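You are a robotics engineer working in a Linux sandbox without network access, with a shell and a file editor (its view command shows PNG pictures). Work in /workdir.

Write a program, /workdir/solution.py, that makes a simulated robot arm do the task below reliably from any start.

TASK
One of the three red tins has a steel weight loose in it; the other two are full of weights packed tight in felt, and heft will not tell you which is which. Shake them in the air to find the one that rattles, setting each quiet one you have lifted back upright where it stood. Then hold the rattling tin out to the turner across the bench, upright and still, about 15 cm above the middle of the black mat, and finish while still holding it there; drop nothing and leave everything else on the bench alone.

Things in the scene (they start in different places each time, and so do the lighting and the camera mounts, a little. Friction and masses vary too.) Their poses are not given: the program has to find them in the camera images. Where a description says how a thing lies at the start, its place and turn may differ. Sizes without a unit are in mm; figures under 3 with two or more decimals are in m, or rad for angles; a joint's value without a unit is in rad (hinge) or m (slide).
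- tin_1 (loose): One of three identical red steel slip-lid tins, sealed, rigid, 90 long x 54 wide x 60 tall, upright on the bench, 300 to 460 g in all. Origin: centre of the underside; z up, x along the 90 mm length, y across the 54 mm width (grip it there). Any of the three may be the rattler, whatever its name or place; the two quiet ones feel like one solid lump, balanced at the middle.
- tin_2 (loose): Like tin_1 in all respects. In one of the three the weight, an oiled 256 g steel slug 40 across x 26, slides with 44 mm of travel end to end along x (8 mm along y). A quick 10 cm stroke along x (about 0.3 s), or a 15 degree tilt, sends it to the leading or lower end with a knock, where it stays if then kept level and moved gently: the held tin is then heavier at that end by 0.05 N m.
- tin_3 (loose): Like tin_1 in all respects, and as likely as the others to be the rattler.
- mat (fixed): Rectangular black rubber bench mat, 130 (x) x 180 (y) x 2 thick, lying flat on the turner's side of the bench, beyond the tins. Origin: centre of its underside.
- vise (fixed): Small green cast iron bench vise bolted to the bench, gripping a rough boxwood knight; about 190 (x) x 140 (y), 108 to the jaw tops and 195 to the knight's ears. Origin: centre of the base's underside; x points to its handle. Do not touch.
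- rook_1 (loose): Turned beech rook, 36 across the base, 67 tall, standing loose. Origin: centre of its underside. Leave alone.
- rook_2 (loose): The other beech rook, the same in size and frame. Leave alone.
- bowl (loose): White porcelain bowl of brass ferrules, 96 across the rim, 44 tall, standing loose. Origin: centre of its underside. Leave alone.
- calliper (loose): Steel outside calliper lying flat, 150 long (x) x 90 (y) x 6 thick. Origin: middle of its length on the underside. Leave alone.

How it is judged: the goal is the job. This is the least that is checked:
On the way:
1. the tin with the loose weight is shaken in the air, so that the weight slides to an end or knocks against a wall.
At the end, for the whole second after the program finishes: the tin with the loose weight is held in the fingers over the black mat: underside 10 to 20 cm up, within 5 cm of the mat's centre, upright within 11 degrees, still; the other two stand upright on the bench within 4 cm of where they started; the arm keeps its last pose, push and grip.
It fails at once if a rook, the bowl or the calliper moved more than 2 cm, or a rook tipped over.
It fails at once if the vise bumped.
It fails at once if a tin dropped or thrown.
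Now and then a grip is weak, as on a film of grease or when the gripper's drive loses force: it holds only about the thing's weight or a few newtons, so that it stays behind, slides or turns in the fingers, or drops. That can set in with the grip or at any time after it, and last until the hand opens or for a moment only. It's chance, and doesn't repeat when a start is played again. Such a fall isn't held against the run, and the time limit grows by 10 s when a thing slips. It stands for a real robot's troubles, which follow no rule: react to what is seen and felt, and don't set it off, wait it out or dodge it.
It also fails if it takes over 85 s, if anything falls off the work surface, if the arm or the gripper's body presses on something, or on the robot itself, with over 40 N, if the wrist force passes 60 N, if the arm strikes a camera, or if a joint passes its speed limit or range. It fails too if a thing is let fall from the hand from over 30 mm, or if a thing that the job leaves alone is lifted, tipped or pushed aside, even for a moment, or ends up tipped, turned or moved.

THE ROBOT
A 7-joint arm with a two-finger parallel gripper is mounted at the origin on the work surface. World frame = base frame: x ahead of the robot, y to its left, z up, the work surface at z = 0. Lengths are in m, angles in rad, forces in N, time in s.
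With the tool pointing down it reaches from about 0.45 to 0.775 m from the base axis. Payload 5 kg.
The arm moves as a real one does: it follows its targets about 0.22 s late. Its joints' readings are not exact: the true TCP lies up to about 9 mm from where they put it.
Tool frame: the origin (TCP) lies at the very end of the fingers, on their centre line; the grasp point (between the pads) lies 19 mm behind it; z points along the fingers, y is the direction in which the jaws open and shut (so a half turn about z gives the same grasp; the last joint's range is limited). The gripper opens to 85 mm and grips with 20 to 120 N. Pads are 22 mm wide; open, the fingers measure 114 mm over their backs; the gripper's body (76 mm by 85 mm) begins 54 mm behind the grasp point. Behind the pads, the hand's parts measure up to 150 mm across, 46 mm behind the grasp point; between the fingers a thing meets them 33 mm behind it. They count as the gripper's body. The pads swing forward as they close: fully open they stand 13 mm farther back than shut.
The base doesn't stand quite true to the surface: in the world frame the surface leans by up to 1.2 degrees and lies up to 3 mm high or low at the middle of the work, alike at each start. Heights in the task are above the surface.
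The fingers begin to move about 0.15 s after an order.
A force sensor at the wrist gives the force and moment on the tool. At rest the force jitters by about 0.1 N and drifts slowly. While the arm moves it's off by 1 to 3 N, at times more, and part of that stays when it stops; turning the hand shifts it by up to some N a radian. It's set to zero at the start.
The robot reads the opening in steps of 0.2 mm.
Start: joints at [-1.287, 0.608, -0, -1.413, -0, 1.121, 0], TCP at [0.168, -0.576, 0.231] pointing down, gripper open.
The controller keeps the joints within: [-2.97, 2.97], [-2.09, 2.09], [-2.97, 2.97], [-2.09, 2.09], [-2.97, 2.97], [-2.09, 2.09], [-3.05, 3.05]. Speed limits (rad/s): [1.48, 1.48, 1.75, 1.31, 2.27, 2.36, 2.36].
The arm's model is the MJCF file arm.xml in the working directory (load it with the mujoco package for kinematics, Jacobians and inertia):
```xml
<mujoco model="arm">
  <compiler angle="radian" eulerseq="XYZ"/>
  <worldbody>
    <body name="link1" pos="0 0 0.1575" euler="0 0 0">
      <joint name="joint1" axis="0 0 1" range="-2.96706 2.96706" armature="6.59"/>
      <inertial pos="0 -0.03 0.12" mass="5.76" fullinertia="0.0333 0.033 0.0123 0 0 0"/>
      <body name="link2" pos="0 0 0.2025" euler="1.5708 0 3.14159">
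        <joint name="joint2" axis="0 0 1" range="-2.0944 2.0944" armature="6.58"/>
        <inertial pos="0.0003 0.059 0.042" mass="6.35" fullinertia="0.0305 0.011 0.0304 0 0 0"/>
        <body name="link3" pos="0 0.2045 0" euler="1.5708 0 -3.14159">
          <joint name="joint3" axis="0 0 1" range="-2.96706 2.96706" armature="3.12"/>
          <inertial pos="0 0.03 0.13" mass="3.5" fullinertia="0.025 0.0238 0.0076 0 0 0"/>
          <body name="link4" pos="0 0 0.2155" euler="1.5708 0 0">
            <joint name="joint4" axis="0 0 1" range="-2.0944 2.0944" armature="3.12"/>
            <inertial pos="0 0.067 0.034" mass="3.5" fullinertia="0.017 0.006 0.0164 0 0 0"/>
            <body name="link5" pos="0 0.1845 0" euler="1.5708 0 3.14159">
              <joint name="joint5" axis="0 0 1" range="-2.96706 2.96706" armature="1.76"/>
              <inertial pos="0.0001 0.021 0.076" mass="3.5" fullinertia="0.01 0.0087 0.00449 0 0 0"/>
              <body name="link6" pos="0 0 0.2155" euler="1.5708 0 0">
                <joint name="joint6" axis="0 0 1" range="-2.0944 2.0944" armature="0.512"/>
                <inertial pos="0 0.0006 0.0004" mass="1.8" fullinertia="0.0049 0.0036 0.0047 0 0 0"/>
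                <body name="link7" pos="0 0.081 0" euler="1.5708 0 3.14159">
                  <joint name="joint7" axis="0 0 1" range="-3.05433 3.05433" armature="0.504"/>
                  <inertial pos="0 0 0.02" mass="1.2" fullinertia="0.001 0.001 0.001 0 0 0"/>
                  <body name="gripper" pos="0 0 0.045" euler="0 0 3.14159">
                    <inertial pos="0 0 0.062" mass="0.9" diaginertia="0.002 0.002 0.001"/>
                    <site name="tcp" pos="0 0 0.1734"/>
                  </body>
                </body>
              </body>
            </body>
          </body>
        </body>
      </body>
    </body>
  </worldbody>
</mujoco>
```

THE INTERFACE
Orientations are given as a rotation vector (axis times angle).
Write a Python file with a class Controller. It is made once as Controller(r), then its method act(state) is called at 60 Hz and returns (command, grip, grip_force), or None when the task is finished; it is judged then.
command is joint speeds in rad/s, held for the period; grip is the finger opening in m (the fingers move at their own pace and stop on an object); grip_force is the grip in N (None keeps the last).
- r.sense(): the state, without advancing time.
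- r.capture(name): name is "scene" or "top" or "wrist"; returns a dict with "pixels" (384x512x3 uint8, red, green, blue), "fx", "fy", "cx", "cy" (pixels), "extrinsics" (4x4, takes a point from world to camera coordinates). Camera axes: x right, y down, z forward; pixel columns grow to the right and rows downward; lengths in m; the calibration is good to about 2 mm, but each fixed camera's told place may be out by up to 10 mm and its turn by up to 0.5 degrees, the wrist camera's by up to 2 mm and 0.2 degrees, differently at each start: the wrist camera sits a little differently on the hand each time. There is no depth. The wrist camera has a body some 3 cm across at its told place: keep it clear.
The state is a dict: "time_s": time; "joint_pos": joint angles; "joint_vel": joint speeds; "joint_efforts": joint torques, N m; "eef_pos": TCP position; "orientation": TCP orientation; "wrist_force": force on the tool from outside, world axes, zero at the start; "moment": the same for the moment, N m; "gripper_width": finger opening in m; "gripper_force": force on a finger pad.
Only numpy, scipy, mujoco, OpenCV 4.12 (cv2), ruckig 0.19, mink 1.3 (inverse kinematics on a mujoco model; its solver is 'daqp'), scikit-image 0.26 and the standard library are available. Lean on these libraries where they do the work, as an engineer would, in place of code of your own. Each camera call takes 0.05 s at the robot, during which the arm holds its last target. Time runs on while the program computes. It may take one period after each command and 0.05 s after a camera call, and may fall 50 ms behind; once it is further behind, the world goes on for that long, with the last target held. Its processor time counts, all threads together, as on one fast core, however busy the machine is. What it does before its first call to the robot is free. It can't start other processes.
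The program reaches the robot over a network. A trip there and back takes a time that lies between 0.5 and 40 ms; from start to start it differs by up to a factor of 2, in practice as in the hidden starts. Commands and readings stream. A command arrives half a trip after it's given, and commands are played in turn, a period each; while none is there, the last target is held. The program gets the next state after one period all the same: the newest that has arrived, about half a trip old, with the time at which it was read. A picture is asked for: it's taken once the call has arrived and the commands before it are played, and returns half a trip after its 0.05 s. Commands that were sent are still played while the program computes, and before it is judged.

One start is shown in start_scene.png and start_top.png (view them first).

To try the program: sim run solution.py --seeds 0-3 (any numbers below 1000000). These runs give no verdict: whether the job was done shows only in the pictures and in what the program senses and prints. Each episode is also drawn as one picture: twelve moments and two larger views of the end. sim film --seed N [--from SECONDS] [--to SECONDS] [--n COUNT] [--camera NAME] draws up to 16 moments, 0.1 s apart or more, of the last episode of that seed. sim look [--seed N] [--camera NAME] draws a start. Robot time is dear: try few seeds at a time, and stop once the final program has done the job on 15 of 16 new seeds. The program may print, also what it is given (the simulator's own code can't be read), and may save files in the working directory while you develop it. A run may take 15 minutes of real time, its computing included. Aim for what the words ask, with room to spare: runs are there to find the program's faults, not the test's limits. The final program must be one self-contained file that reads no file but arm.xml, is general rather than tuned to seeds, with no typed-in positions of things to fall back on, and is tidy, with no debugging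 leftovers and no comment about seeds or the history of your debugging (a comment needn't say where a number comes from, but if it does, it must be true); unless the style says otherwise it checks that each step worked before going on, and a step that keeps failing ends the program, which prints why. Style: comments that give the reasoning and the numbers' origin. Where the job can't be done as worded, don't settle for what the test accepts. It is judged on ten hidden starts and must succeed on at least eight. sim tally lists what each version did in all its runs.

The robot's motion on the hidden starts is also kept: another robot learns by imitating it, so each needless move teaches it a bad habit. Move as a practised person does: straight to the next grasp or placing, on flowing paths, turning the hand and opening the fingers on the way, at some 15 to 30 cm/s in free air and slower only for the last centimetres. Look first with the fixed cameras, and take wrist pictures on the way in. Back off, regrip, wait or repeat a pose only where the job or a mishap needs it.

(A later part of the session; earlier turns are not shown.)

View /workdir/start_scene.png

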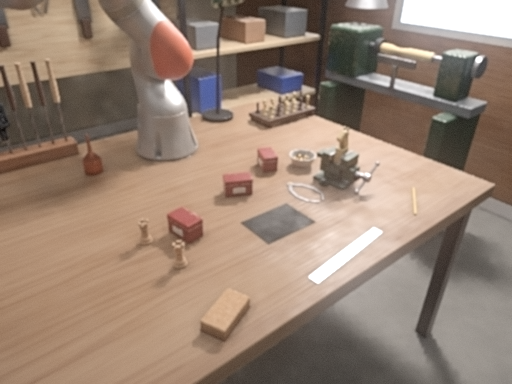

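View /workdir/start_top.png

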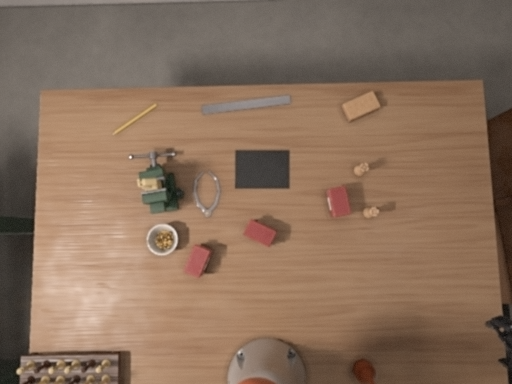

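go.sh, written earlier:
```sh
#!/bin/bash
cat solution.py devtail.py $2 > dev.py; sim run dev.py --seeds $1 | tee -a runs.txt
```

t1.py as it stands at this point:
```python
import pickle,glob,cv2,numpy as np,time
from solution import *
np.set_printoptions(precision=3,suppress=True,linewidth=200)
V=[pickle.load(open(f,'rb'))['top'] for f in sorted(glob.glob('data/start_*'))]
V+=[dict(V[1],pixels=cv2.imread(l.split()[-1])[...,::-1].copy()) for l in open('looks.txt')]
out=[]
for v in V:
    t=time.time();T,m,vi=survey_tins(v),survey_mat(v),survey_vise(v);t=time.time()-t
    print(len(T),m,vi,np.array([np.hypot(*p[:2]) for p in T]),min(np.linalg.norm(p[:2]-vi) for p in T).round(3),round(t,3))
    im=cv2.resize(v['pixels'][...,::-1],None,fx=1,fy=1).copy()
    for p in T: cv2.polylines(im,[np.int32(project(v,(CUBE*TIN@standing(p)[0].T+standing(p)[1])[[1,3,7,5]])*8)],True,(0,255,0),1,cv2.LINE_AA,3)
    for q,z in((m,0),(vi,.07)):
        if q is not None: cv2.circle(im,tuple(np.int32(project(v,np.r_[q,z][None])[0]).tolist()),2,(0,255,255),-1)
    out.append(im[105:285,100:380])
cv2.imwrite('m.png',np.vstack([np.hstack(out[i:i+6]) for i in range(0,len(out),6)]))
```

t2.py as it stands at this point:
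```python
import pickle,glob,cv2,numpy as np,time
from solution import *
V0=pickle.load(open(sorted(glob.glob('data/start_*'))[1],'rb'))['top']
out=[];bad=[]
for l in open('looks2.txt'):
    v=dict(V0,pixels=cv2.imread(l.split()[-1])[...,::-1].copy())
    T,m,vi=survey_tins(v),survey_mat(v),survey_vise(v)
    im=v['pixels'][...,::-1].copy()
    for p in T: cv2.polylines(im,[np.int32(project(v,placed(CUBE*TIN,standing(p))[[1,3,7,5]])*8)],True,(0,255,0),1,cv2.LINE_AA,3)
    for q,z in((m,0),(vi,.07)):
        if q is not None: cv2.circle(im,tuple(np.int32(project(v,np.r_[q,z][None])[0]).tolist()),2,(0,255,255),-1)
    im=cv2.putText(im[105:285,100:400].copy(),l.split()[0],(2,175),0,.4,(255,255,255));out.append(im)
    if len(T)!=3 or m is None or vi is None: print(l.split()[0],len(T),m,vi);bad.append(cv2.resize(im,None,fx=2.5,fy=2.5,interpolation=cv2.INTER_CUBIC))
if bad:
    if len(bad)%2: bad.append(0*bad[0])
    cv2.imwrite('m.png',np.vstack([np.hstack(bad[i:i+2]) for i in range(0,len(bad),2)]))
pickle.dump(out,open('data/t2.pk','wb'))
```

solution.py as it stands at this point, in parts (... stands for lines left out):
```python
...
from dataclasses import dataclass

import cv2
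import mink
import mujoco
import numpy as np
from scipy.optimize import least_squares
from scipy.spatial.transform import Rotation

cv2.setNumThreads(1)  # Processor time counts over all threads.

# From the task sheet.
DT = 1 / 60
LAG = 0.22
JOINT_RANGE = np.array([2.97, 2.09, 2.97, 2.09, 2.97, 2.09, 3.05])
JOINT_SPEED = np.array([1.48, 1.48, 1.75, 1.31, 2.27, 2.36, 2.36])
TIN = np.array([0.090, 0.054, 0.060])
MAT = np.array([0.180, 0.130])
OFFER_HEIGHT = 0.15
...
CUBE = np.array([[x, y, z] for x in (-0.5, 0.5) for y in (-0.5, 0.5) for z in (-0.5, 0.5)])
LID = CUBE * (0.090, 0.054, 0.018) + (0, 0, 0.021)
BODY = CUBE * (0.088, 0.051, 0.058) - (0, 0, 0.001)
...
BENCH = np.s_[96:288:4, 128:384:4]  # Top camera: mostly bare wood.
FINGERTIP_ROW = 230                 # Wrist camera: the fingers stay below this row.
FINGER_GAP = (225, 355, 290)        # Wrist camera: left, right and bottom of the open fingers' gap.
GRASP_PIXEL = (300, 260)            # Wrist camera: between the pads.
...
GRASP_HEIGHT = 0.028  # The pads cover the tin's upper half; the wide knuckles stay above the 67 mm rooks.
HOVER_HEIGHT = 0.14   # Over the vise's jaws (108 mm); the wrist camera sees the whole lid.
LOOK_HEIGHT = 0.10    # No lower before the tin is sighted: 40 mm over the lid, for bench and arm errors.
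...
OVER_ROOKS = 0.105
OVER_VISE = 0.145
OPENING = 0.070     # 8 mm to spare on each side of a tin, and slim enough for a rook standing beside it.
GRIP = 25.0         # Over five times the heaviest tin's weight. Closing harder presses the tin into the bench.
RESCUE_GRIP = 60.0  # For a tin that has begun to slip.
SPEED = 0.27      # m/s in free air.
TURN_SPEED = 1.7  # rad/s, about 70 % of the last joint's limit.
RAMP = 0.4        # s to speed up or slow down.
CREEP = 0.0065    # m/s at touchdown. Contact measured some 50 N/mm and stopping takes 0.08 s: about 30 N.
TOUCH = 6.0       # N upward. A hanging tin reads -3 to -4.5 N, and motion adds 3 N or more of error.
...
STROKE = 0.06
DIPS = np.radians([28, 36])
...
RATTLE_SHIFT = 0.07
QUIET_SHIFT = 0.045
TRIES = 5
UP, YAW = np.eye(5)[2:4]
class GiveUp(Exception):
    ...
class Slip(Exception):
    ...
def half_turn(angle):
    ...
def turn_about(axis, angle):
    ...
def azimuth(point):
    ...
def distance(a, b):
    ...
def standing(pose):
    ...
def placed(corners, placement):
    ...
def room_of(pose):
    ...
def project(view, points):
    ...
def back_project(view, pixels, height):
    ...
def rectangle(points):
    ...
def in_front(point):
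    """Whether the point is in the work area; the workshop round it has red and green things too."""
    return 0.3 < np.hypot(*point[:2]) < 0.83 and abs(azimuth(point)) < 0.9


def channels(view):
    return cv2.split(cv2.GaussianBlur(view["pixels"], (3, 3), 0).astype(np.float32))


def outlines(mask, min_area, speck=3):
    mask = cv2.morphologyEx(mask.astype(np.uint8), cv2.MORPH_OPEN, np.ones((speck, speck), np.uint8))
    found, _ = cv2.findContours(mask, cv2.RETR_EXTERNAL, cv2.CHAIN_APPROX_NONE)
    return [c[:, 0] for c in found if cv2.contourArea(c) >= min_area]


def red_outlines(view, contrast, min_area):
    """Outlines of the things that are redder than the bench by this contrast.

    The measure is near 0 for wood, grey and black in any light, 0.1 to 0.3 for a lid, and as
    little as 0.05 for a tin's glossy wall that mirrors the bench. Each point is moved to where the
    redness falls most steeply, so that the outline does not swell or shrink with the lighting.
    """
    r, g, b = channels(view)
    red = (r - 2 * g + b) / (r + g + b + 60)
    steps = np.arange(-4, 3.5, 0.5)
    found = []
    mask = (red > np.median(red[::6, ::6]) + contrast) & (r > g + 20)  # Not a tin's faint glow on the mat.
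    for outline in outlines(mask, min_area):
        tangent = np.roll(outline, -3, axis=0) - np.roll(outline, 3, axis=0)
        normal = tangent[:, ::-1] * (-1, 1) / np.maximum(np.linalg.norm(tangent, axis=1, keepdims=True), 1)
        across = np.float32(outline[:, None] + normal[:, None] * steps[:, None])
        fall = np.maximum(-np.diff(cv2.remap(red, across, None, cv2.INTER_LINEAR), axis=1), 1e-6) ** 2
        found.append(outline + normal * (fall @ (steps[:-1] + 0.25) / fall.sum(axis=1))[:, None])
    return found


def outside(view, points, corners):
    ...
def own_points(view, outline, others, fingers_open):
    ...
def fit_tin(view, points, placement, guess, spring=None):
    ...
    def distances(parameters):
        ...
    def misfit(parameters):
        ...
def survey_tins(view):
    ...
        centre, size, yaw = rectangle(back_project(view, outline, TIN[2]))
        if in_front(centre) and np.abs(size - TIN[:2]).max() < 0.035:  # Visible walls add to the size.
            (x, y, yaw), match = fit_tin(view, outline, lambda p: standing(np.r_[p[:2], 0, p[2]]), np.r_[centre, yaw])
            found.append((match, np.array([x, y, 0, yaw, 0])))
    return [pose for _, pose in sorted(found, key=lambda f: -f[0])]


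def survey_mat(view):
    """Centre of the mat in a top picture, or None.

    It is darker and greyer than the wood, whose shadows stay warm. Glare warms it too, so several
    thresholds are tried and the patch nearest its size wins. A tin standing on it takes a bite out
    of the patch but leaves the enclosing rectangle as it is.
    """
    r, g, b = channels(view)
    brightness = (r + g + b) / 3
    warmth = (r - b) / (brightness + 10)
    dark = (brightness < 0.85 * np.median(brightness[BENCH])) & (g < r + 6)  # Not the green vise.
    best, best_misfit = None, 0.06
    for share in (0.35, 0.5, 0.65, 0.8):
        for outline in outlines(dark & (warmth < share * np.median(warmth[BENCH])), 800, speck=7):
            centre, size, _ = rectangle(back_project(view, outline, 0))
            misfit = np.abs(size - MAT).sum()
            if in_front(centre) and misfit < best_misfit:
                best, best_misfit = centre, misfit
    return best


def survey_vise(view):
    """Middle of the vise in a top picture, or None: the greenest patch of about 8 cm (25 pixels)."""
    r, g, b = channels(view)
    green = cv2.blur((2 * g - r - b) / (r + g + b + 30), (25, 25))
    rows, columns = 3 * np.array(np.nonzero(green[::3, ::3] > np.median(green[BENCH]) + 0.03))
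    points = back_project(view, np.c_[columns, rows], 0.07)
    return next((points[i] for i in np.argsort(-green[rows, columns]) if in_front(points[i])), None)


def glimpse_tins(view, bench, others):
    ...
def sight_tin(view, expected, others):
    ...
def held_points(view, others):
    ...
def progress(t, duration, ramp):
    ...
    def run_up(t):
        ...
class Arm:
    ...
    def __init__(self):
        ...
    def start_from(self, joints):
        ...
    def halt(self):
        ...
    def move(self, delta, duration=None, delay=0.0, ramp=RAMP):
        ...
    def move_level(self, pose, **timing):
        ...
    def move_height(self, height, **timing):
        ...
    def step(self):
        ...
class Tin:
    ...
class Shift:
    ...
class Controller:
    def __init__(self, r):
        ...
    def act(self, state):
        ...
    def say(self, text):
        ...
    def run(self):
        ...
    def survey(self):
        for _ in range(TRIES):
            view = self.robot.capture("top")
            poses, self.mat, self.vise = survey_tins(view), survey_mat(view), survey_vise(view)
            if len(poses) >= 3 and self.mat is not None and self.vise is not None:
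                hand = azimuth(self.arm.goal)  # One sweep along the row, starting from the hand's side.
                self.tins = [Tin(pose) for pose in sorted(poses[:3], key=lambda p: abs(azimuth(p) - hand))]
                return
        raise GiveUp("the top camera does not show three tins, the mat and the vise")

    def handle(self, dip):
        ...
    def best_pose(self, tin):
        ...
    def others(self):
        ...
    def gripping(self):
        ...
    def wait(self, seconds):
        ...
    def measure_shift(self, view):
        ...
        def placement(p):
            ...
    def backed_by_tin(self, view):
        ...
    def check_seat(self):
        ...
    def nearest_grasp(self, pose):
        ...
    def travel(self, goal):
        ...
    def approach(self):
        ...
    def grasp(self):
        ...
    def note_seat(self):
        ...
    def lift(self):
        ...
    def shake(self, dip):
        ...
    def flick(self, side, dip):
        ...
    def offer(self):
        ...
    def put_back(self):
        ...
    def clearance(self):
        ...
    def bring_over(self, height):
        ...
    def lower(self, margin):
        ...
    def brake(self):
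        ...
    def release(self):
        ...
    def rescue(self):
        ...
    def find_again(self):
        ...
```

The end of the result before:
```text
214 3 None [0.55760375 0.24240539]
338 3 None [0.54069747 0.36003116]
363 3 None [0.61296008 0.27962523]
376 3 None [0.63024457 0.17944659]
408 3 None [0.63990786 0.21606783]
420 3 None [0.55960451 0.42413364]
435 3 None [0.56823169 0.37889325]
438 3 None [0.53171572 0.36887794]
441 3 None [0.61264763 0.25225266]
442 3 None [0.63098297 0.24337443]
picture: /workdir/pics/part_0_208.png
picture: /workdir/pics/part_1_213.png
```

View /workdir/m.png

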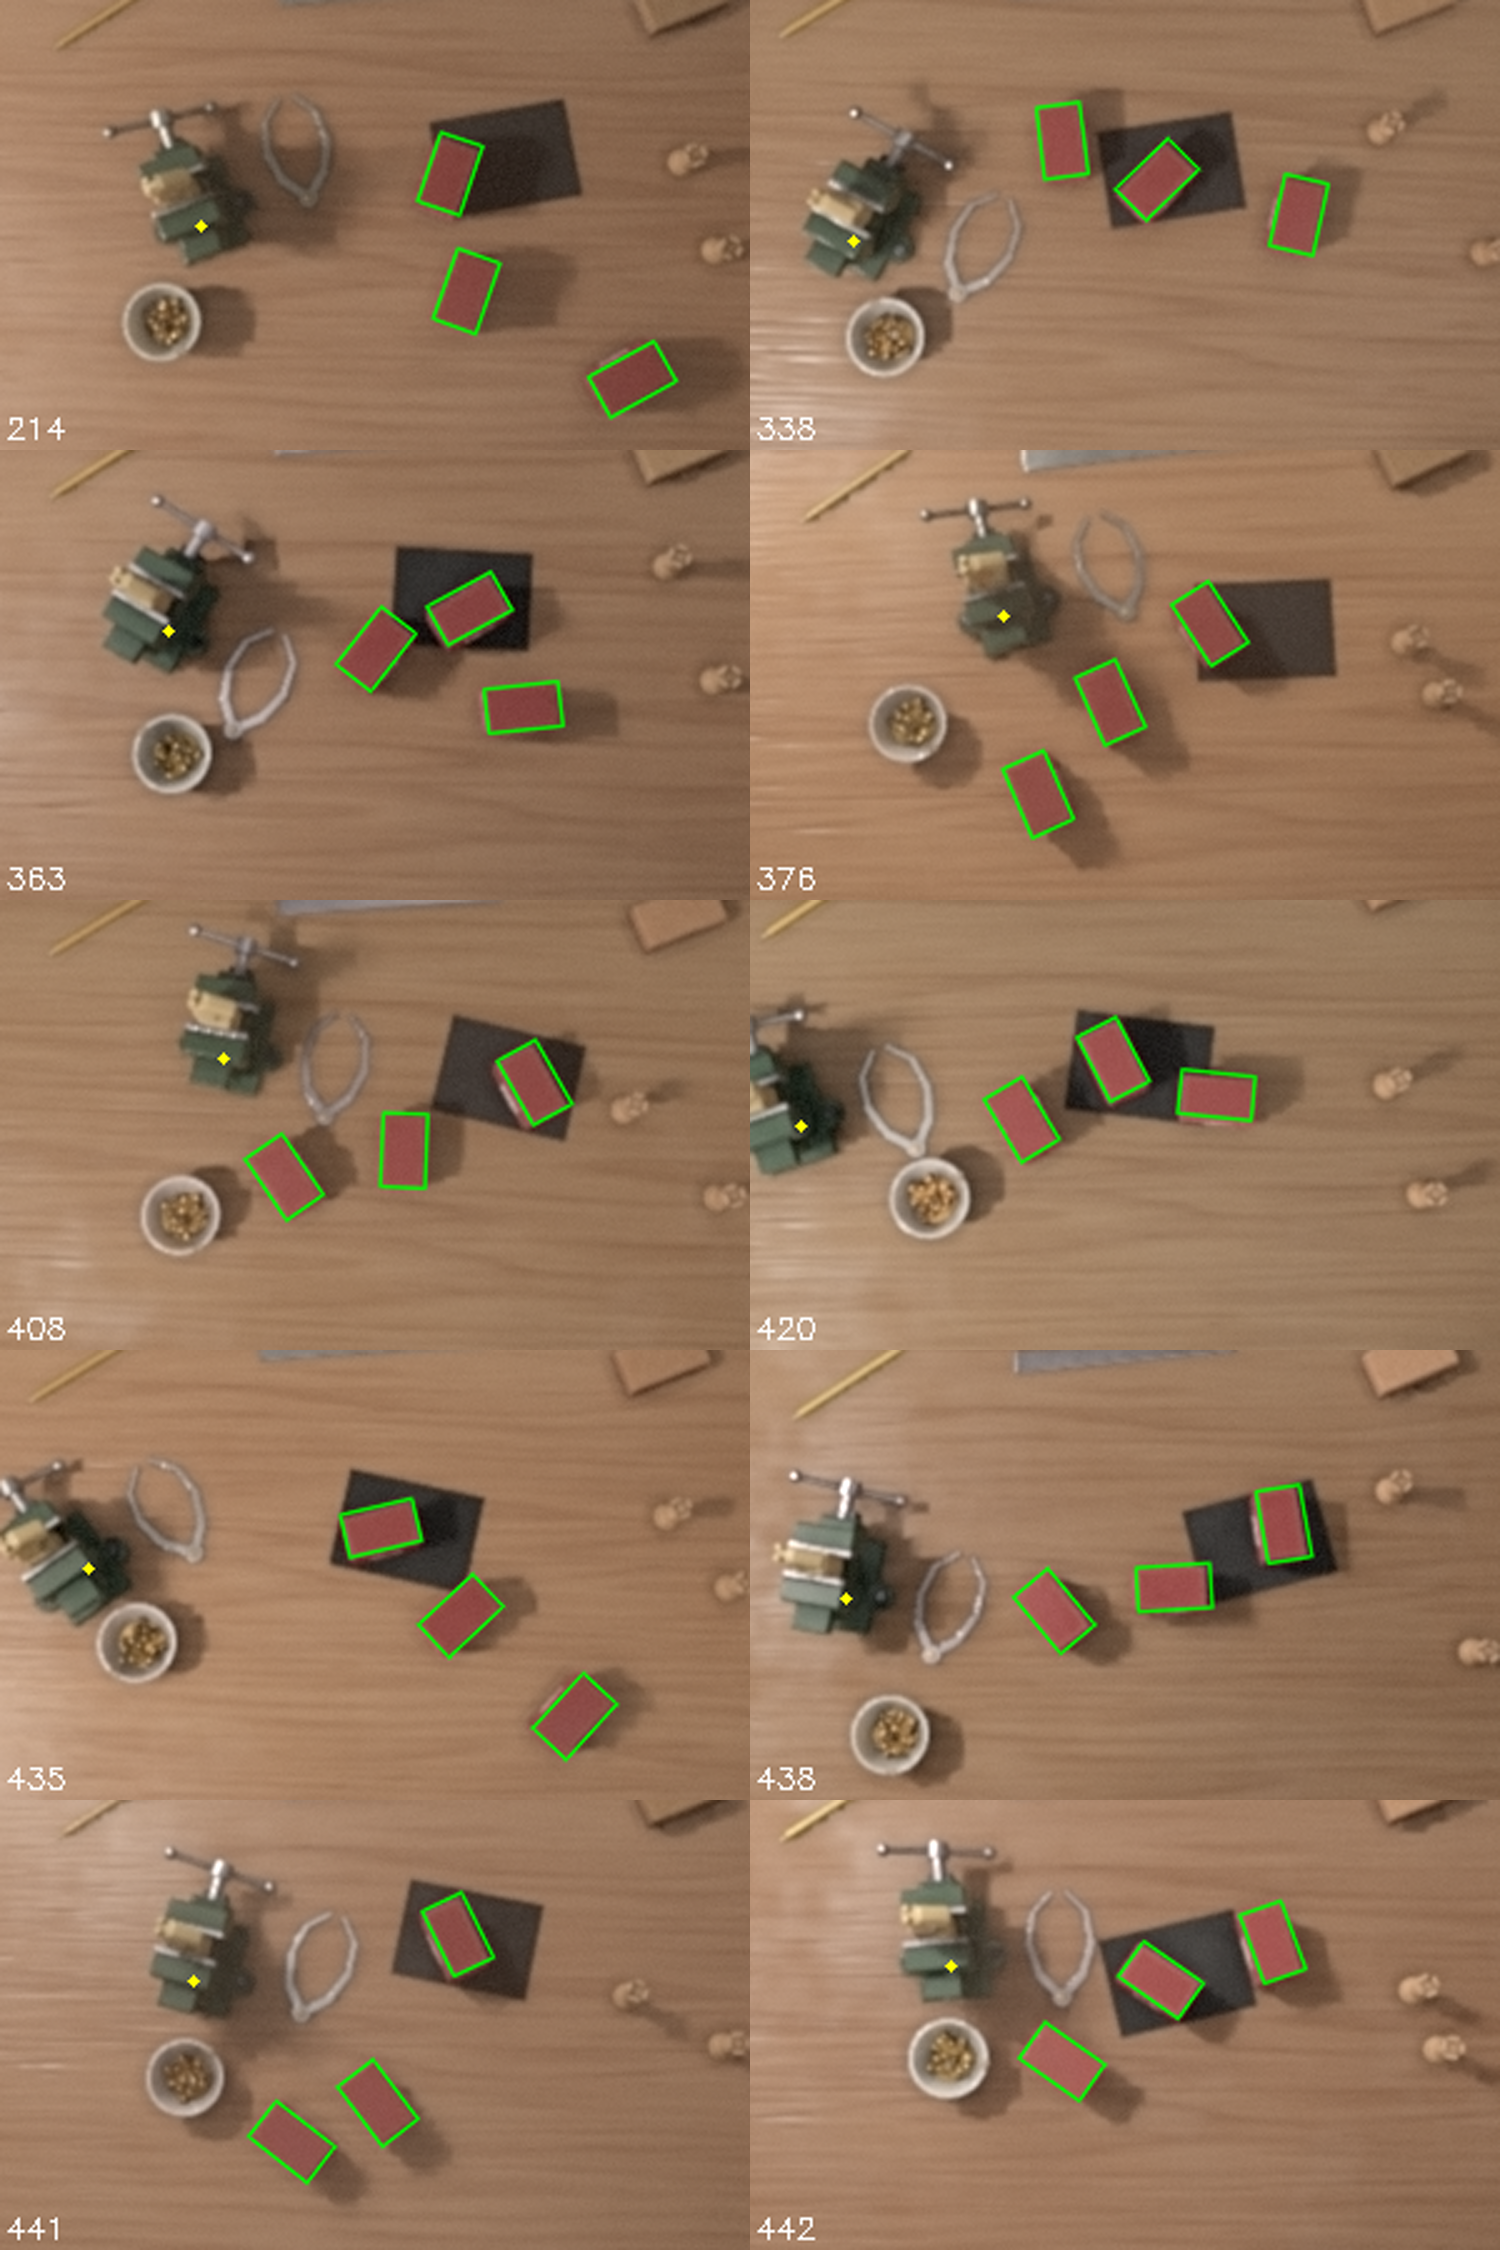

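```bash
cd /workdir; cp solution.py v4.py; python - <<'E'
s=open('solution.py').read()
def rep(a,b):
    global s
    assert a in s,a
    s=s.replace(a,b)
a=s.index("def survey_mat("); b=s.index("def survey_vise")
s=s[:a]+'''def survey_mat(view, tins, vise):
    """Centre of the mat in a top picture, or None: where a rectangle of its size gathers most votes.

    The mat is both darker and greyer than the wood; shadows are only darker. Tins may stand on it
    and split it into pieces, so what they cover counts neither for nor against.
    """
    r, g, b = channels(view)
    brightness = (r + g + b) / 3
    warmth = (r - b) / (brightness + 10)
    likeness = 2 - brightness / np.median(brightness[BENCH]) - warmth / np.median(warmth[BENCH])
    votes = np.clip(4 * (likeness - 0.55), -1, 1)  # Likeness is 0 for wood and above 1 for a mat without glare.
    for pose in tins:
        cv2.fillConvexPoly(votes, cv2.convexHull(np.int32(project(view, room_of(pose)))), 0)

    cell = 0.005
    grid = np.mgrid[0.2:0.95:cell, -0.7:0.7:cell].transpose(1, 2, 0)
    pixels = project(view, np.pad(grid.reshape(-1, 2), ((0, 0), (0, 1)))).reshape(grid.shape)
    votes = cv2.remap(votes, np.float32(pixels), None, cv2.INTER_LINEAR, borderValue=-1)
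    votes[np.linalg.norm(grid - vise, axis=2) < 0.1] = -1  # The vise is dark and cool-coloured too.

    score = np.zeros_like(votes)
    for angle in range(0, 180, 10):
        shape = np.zeros((49, 49), np.float32)  # Wide enough for the mat's diagonal.
        cv2.fillConvexPoly(shape, np.int32(np.round(cv2.boxPoints(((24, 24), MAT / cell - 1, angle)))), 1)
        score = np.maximum(score, cv2.filter2D(votes, -1, shape / shape.sum()))
    score *= in_front(grid.transpose(2, 0, 1))
    return grid.reshape(-1, 2)[score.argmax()] if score.max() > 0.15 else None


'''+s[b:]
rep('''    """Whether the point is in the work area; the workshop round it has red and green things too."""
    return 0.3 < np.hypot(*point[:2]) < 0.83 and abs(azimuth(point)) < 0.9''','''    """Whether the point is in the work area; the workshop round it has red, green and dark things too."""
    radius = np.hypot(*point[:2])
    return (0.3 < radius) & (radius < 0.83) & (np.abs(azimuth(point)) < 0.9)''')
rep("""            poses, self.mat, self.vise = survey_tins(view), survey_mat(view), survey_vise(view)
            if len(poses) >= 3 and self.mat is not None and self.vise is not None:
""","""            poses, self.vise = survey_tins(view)[:3], survey_vise(view)
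            if len(poses) == 3 and self.vise is not None:
                self.mat = survey_mat(view, poses, self.vise)
            if self.mat is not None:
""")
rep("sorted(poses[:3], key","sorted(poses, key")
a=s.index("def outlines("); b=s.index("def red_outlines")
s=s[:a]+s[b:]
rep("""    steps = np.arange(-4, 3.5, 0.5)
    found = []
    mask = (red > np.median(red[::6, ::6]) + contrast) & (r > g + 20)  # Not a tin's faint glow on the mat.
    for outline in outlines(mask, min_area):
""","""    mask = (red > np.median(red[::6, ::6]) + contrast) & (r > g + 20)  # Not a tin's faint glow on the mat.
    mask = cv2.morphologyEx(mask.astype(np.uint8), cv2.MORPH_OPEN, np.ones((3, 3), np.uint8))
    contours, _ = cv2.findContours(mask, cv2.RETR_EXTERNAL, cv2.CHAIN_APPROX_NONE)
    steps = np.arange(-4, 3.5, 0.5)
    found = []
    for outline in (c[:, 0] for c in contours if cv2.contourArea(c) >= min_area):
""")
open('solution.py','w').write(s)
E
cat > t3.py <<'E'
import pickle,glob,cv2,numpy as np,time
import v4
exec(open('solution.py').read().replace("    return grid.reshape(-1, 2)[score.argmax()]","    SC.append((score.max(),(score*(np.linalg.norm(grid-grid.reshape(-1,2)[score.argmax()],axis=2)>.15)).max()))\n    return grid.reshape(-1, 2)[score.argmax()]"))
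SC=[]
V0=pickle.load(open(sorted(glob.glob('data/start_*'))[1],'rb'))['top']
L=[l.split() for l in open('looks2.txt')]+[[str(100+i)]+l.split() for i,l in enumerate(open('looks.txt'))]
res=[];TT=[]
for l in L:
    v=dict(V0,pixels=cv2.imread(l[-1])[...,::-1].copy())
    T,vi=survey_tins(v),survey_vise(v);t=time.time();m=survey_mat(v,T,vi);TT.append(time.time()-t);o=v4.survey_mat(v)
    im=v['pixels'][...,::-1].copy()
    if m is not None: cv2.circle(im,tuple(np.int32(project(v,np.r_[m,0][None])[0]+.5).tolist()),2,(0,255,255),-1)
    im=cv2.putText(im[110:230,190:350].copy(),l[0]+' %.2f'%SC[-1][0],(2,115),0,.4,(255,255,255))
    d=1 if o is None or m is None else np.linalg.norm(m-o)
    res.append((d,SC[-1][0],im,len(T)))
print('n',len(res),'tins!=3',sum(r[3]!=3 for r in res),'scores',np.sort([s[0] for s in SC])[:6],'runner-up',np.sort([s[1] for s in SC])[-4:],'t',np.mean(TT))
print(np.sort([r[0] for r in res])[-25:].round(3))
ims=[r[2] for r in sorted(res,key=lambda r:-r[0])[:20]+sorted(res,key=lambda r:r[1])[:5]]
cv2.imwrite('m.png',cv2.resize(np.vstack([np.hstack(ims[i:i+5]) for i in range(0,25,5)]),None,fx=2,fy=2,interpolation=cv2.INTER_CUBIC))
E
python t3.py; python -c "
import cv2,numpy as np
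cv2.imwrite('m2.png',np.vstack([cv2.imread('pics/part_0_208.png'),cv2.imread('pics/part_1_213.png')]))"
```

View /workdir/m.png

View /workdir/m2.png

```text
n 187 tins!=3 0 scores [0.29114074 0.3485634  0.36742997 0.3679559  0.3705231  0.37887755] runner-up [0. 0. 0. 0.] t 0.4922195513618184
[0.008 0.008 0.008 0.009 0.009 0.009 0.01  0.01  0.011 0.011 0.011 0.014
 0.015 0.021 0.028 1.    1.    1.    1.    1.    1.    1.    1.    1.
 1.   ]
```

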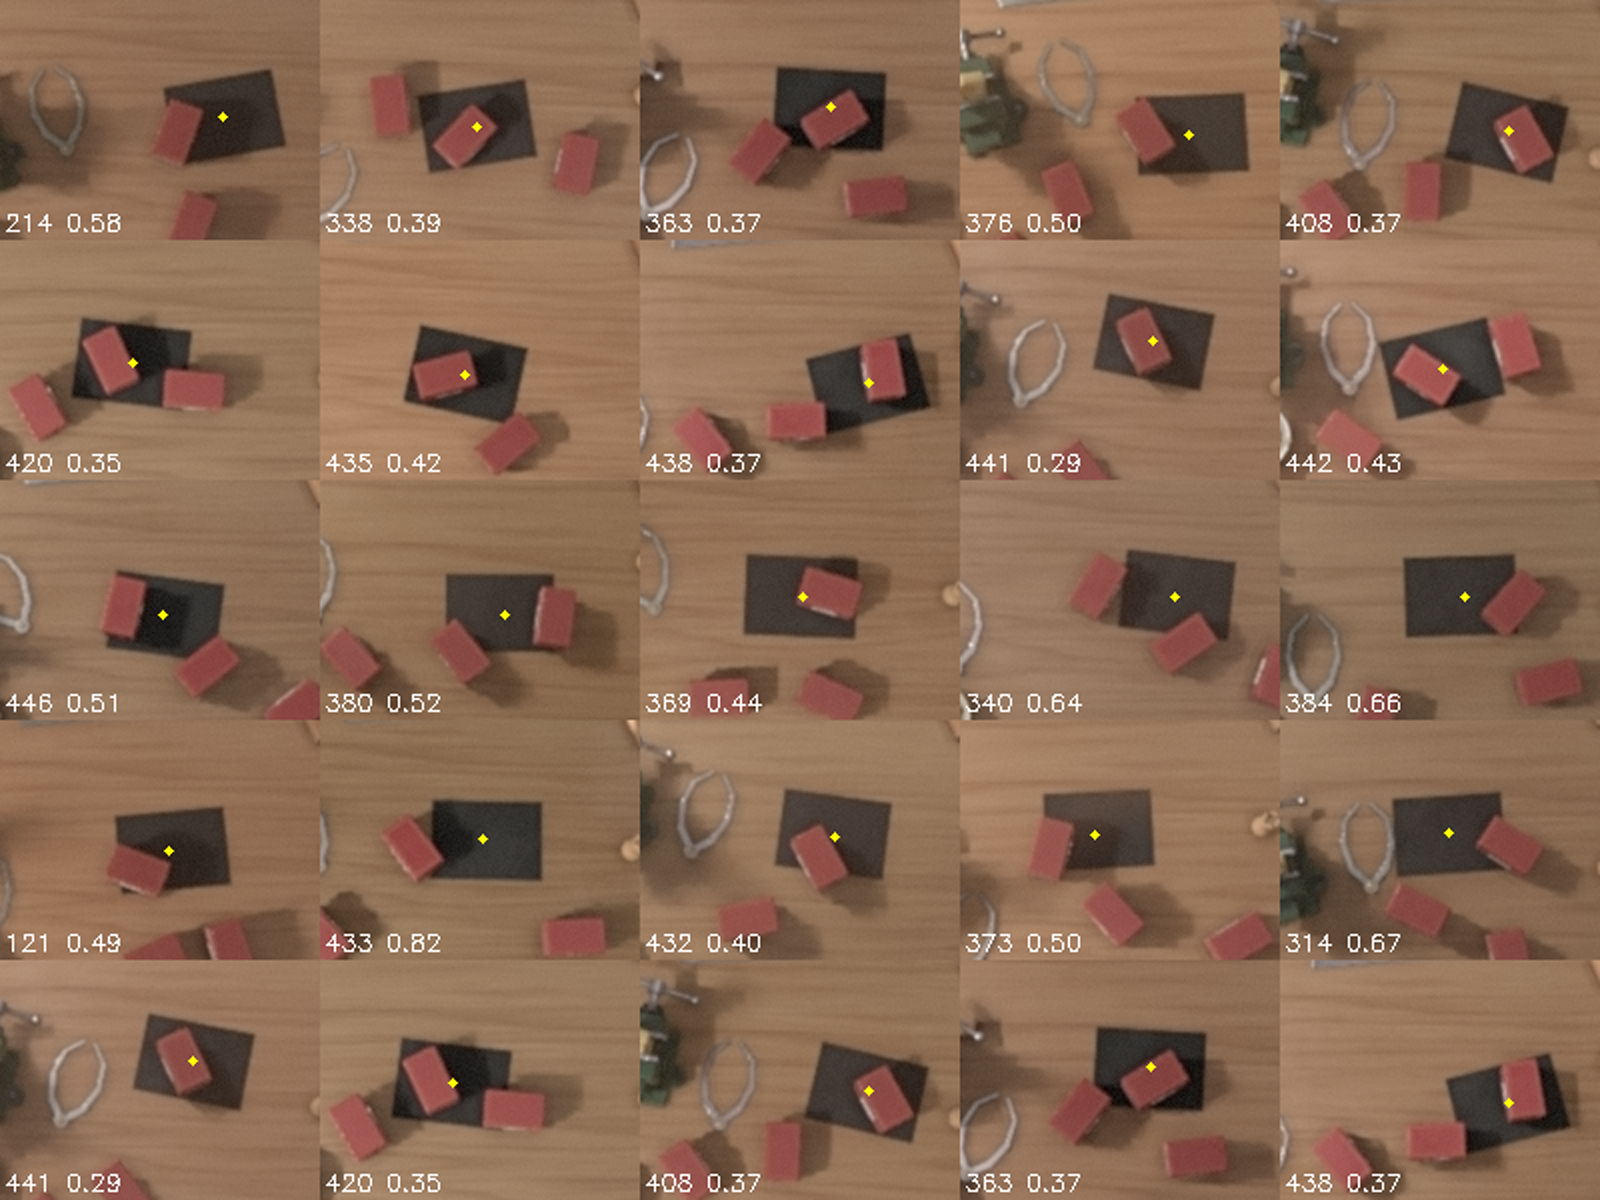

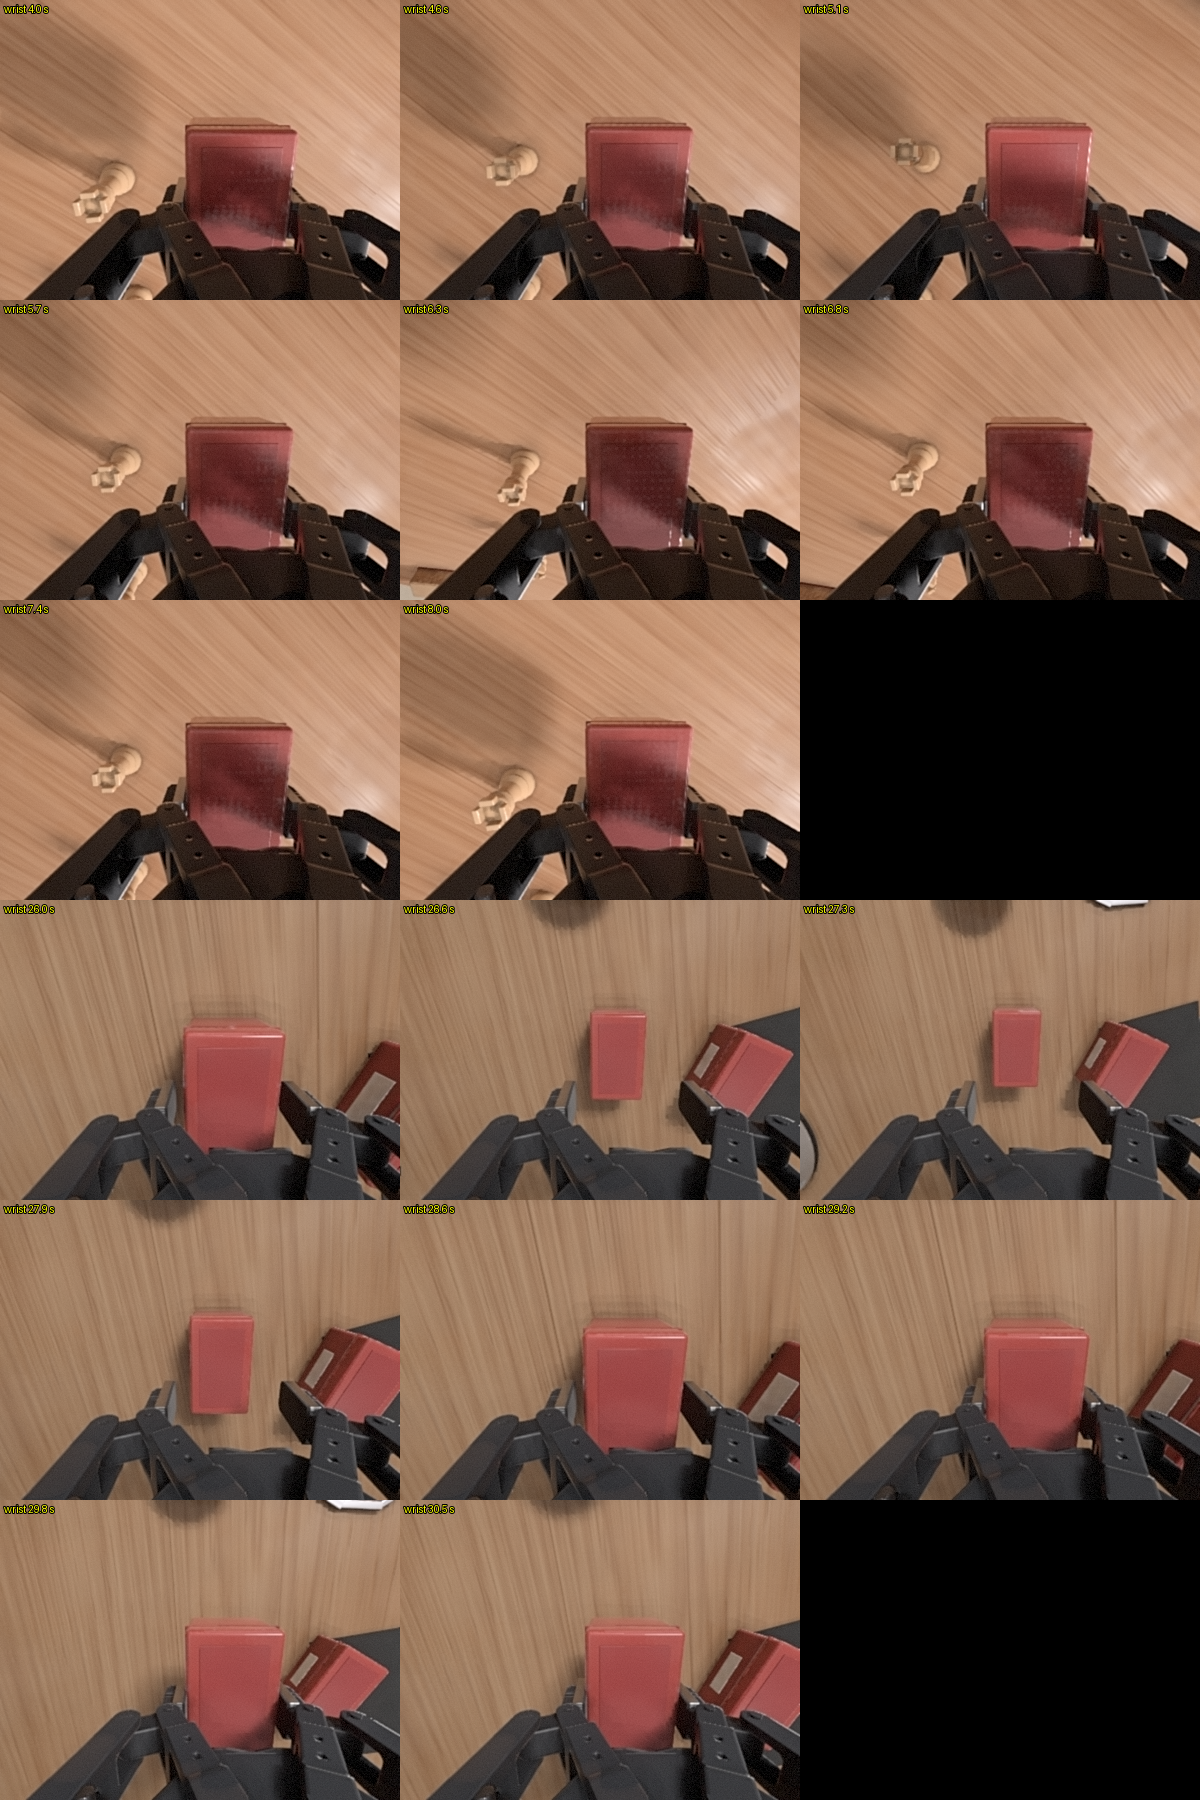

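```bash
cd /workdir; python - <<'E'
s=open('solution.py').read()
def rep(a,b):
    global s
    assert a in s,a
    s=s.replace(a,b)
rep("""        score = np.maximum(score, cv2.filter2D(votes, -1, shape / shape.sum()))""","""        score = np.maximum(score, fftconvolve(votes, shape / shape.sum(), mode="same"))""")
rep("from scipy.spatial","from scipy.signal import fftconvolve\nfrom scipy.spatial")
rep("if score.max() > 0.15 else None","if score.max() > 0.1 else None  # Nothing else scores above 0.")
open('solution.py','w').write(s)
E
python t3.py; ./go.sh 214,441,438,363
```

```text
n 187 tins!=3 0 scores [0.29114088 0.34856352 0.36742997 0.36795595 0.37052327 0.37887782] runner-up [0. 0. 0. 0.] t 0.08322540578995159
[0.008 0.008 0.008 0.009 0.009 0.009 0.01  0.01  0.011 0.011 0.011 0.014
 0.015 0.021 0.028 1.    1.    1.    1.    1.    1.    1.    1.    1.
 1.   ]
seed 214: ran (11.18 s, 0.07 s of it while the program computed)
  peaks (forces smoothed over 0.04 s; joint_speed as a share of its limit): {'wrist_N': 19.88, 'joint_speed': 0.82}
  printed:
    LOG data/run_230327813_117.pkl
    fit sight_tin [ -3.2   5.3 -12.7  -0.5] 1.0 165
    fit note_seat [ 0.6 -2.5  3.9] 0.96 133
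    fit measure_shift [-0.6 -0.   0.3 -4.4] 0.97 131
    fit measure_shift [ -0.3  -0.2  -0.1 -12.6] 0.97 132
    7.7 s: shaking shifts the moment by 0.119 N m
    fit measure_shift [ 0.7 -0.4  1.  28.5] 0.96 120
    9.9 s: holding the rattling tin over the mat
seed 441: ran (21.62 s, 0.05 s of it while the program computed)
  peaks (forces smoothed over 0.04 s; joint_speed as a share of its limit): {'wrist_N': 19.71, 'joint_speed': 0.82}
  printed:
    LOG data/run_230327565_47.pkl
    fit sight_tin [1.  1.1 6.8 8.4] 0.92 180
    fit note_seat [ 0.7  0.5 -4.4] 0.95 126
    fit measure_shift [-0.6  0.1  2.9 36.2] 0.98 125
    fit measure_shift [-0.6  0.1  3.  36.9] 0.98 125
    8.9 s: shaking shifts the moment by 0.008 N m
    fit measure_shift [-0.3  0.1  1.4 29.4] 0.98 126
    fit sight_tin [ -5.   -4.8 -13.9  -0.5] 1.0 165
    fit note_seat [2.2 1.7 3. ] 0.93 134
    fit measure_shift [-0.4  0.2  1.  23.2] 0.98 133
    fit measure_shift [-0.1  0.2  1.  24.2] 0.97 134
    18.4 s: shaking shifts the moment by 0.123 N m
    fit measure_shift [ 0.1 -0.1  0.9 42.1] 0.94 52
    20.3 s: holding the rattling tin over the mat
seed 438: ran (11.08 s)
  peaks (forces smoothed over 0.04 s; joint_speed as a share of its limit): {'wrist_N': 9.05, 'joint_speed': 0.71}
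  printed:
    LOG data/run_230327565_36.pkl
    fit sight_tin [ 0.2  0.3  5.1 -1.7] 0.99 176
    fit note_seat [-1.1 -0.1 -2.2] 0.98 123
    fit measure_shift [-0.7 -0.   3.8 38.5] 0.98 122
    fit measure_shift [-0.3 -0.1  4.  44.8] 0.98 124
    8.5 s: shaking shifts the moment by 0.118 N m
    fit measure_shift [-0.3  0.   4.1 41.4] 0.97 123
    9.8 s: holding the rattling tin over the mat
seed 363: ran (19.37 s, 0.07 s of it while the program computed)
  peaks (forces smoothed over 0.04 s; joint_speed as a share of its limit): {'wrist_N': 20.22, 'joint_speed': 0.79}
  printed:
    LOG data/run_230327696_27.pkl
    fit sight_tin [-0.6  4.8 -6.1  5.6] 1.0 168
    fit note_seat [-0.2 -0.7  2.3] 0.95 130
    fit measure_shift [  0.1   0.   -1.1 -37.3] 0.91 130
    fit measure_shift [  0.    0.   -0.6 -30.1] 0.94 130
    8.1 s: shaking shifts the moment by 0.008 N m
    fit measure_shift [-0.5 -0.  -0.1 -6.6] 0.97 129
    fit sight_tin [ 1.2 -0.5 12.3 -0.8] 0.94 158
    fit note_seat [-0.4  0.7 -3.9] 0.98 123
    fit measure_shift [-0.4  0.   2.3  2.8] 0.96 110
    fit measure_shift [ 0.4  0.1  2.6 14.4] 0.98 112
    16.8 s: shaking shifts the moment by 0.119 N m
    fit measure_shift [ 0.3  0.2  2.9 18.9] 0.95 125
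    18.1 s: holding the rattling tin over the mat
seed 214 drawn, picture: /workdir/pics/film_74_214.png
seed 363 drawn, picture: /workdir/pics/film_74_363.png
seed 438 drawn, picture: /workdir/pics/film_74_438.png
seed 441 drawn, picture: /workdir/pics/film_74_441.png
4 run
```

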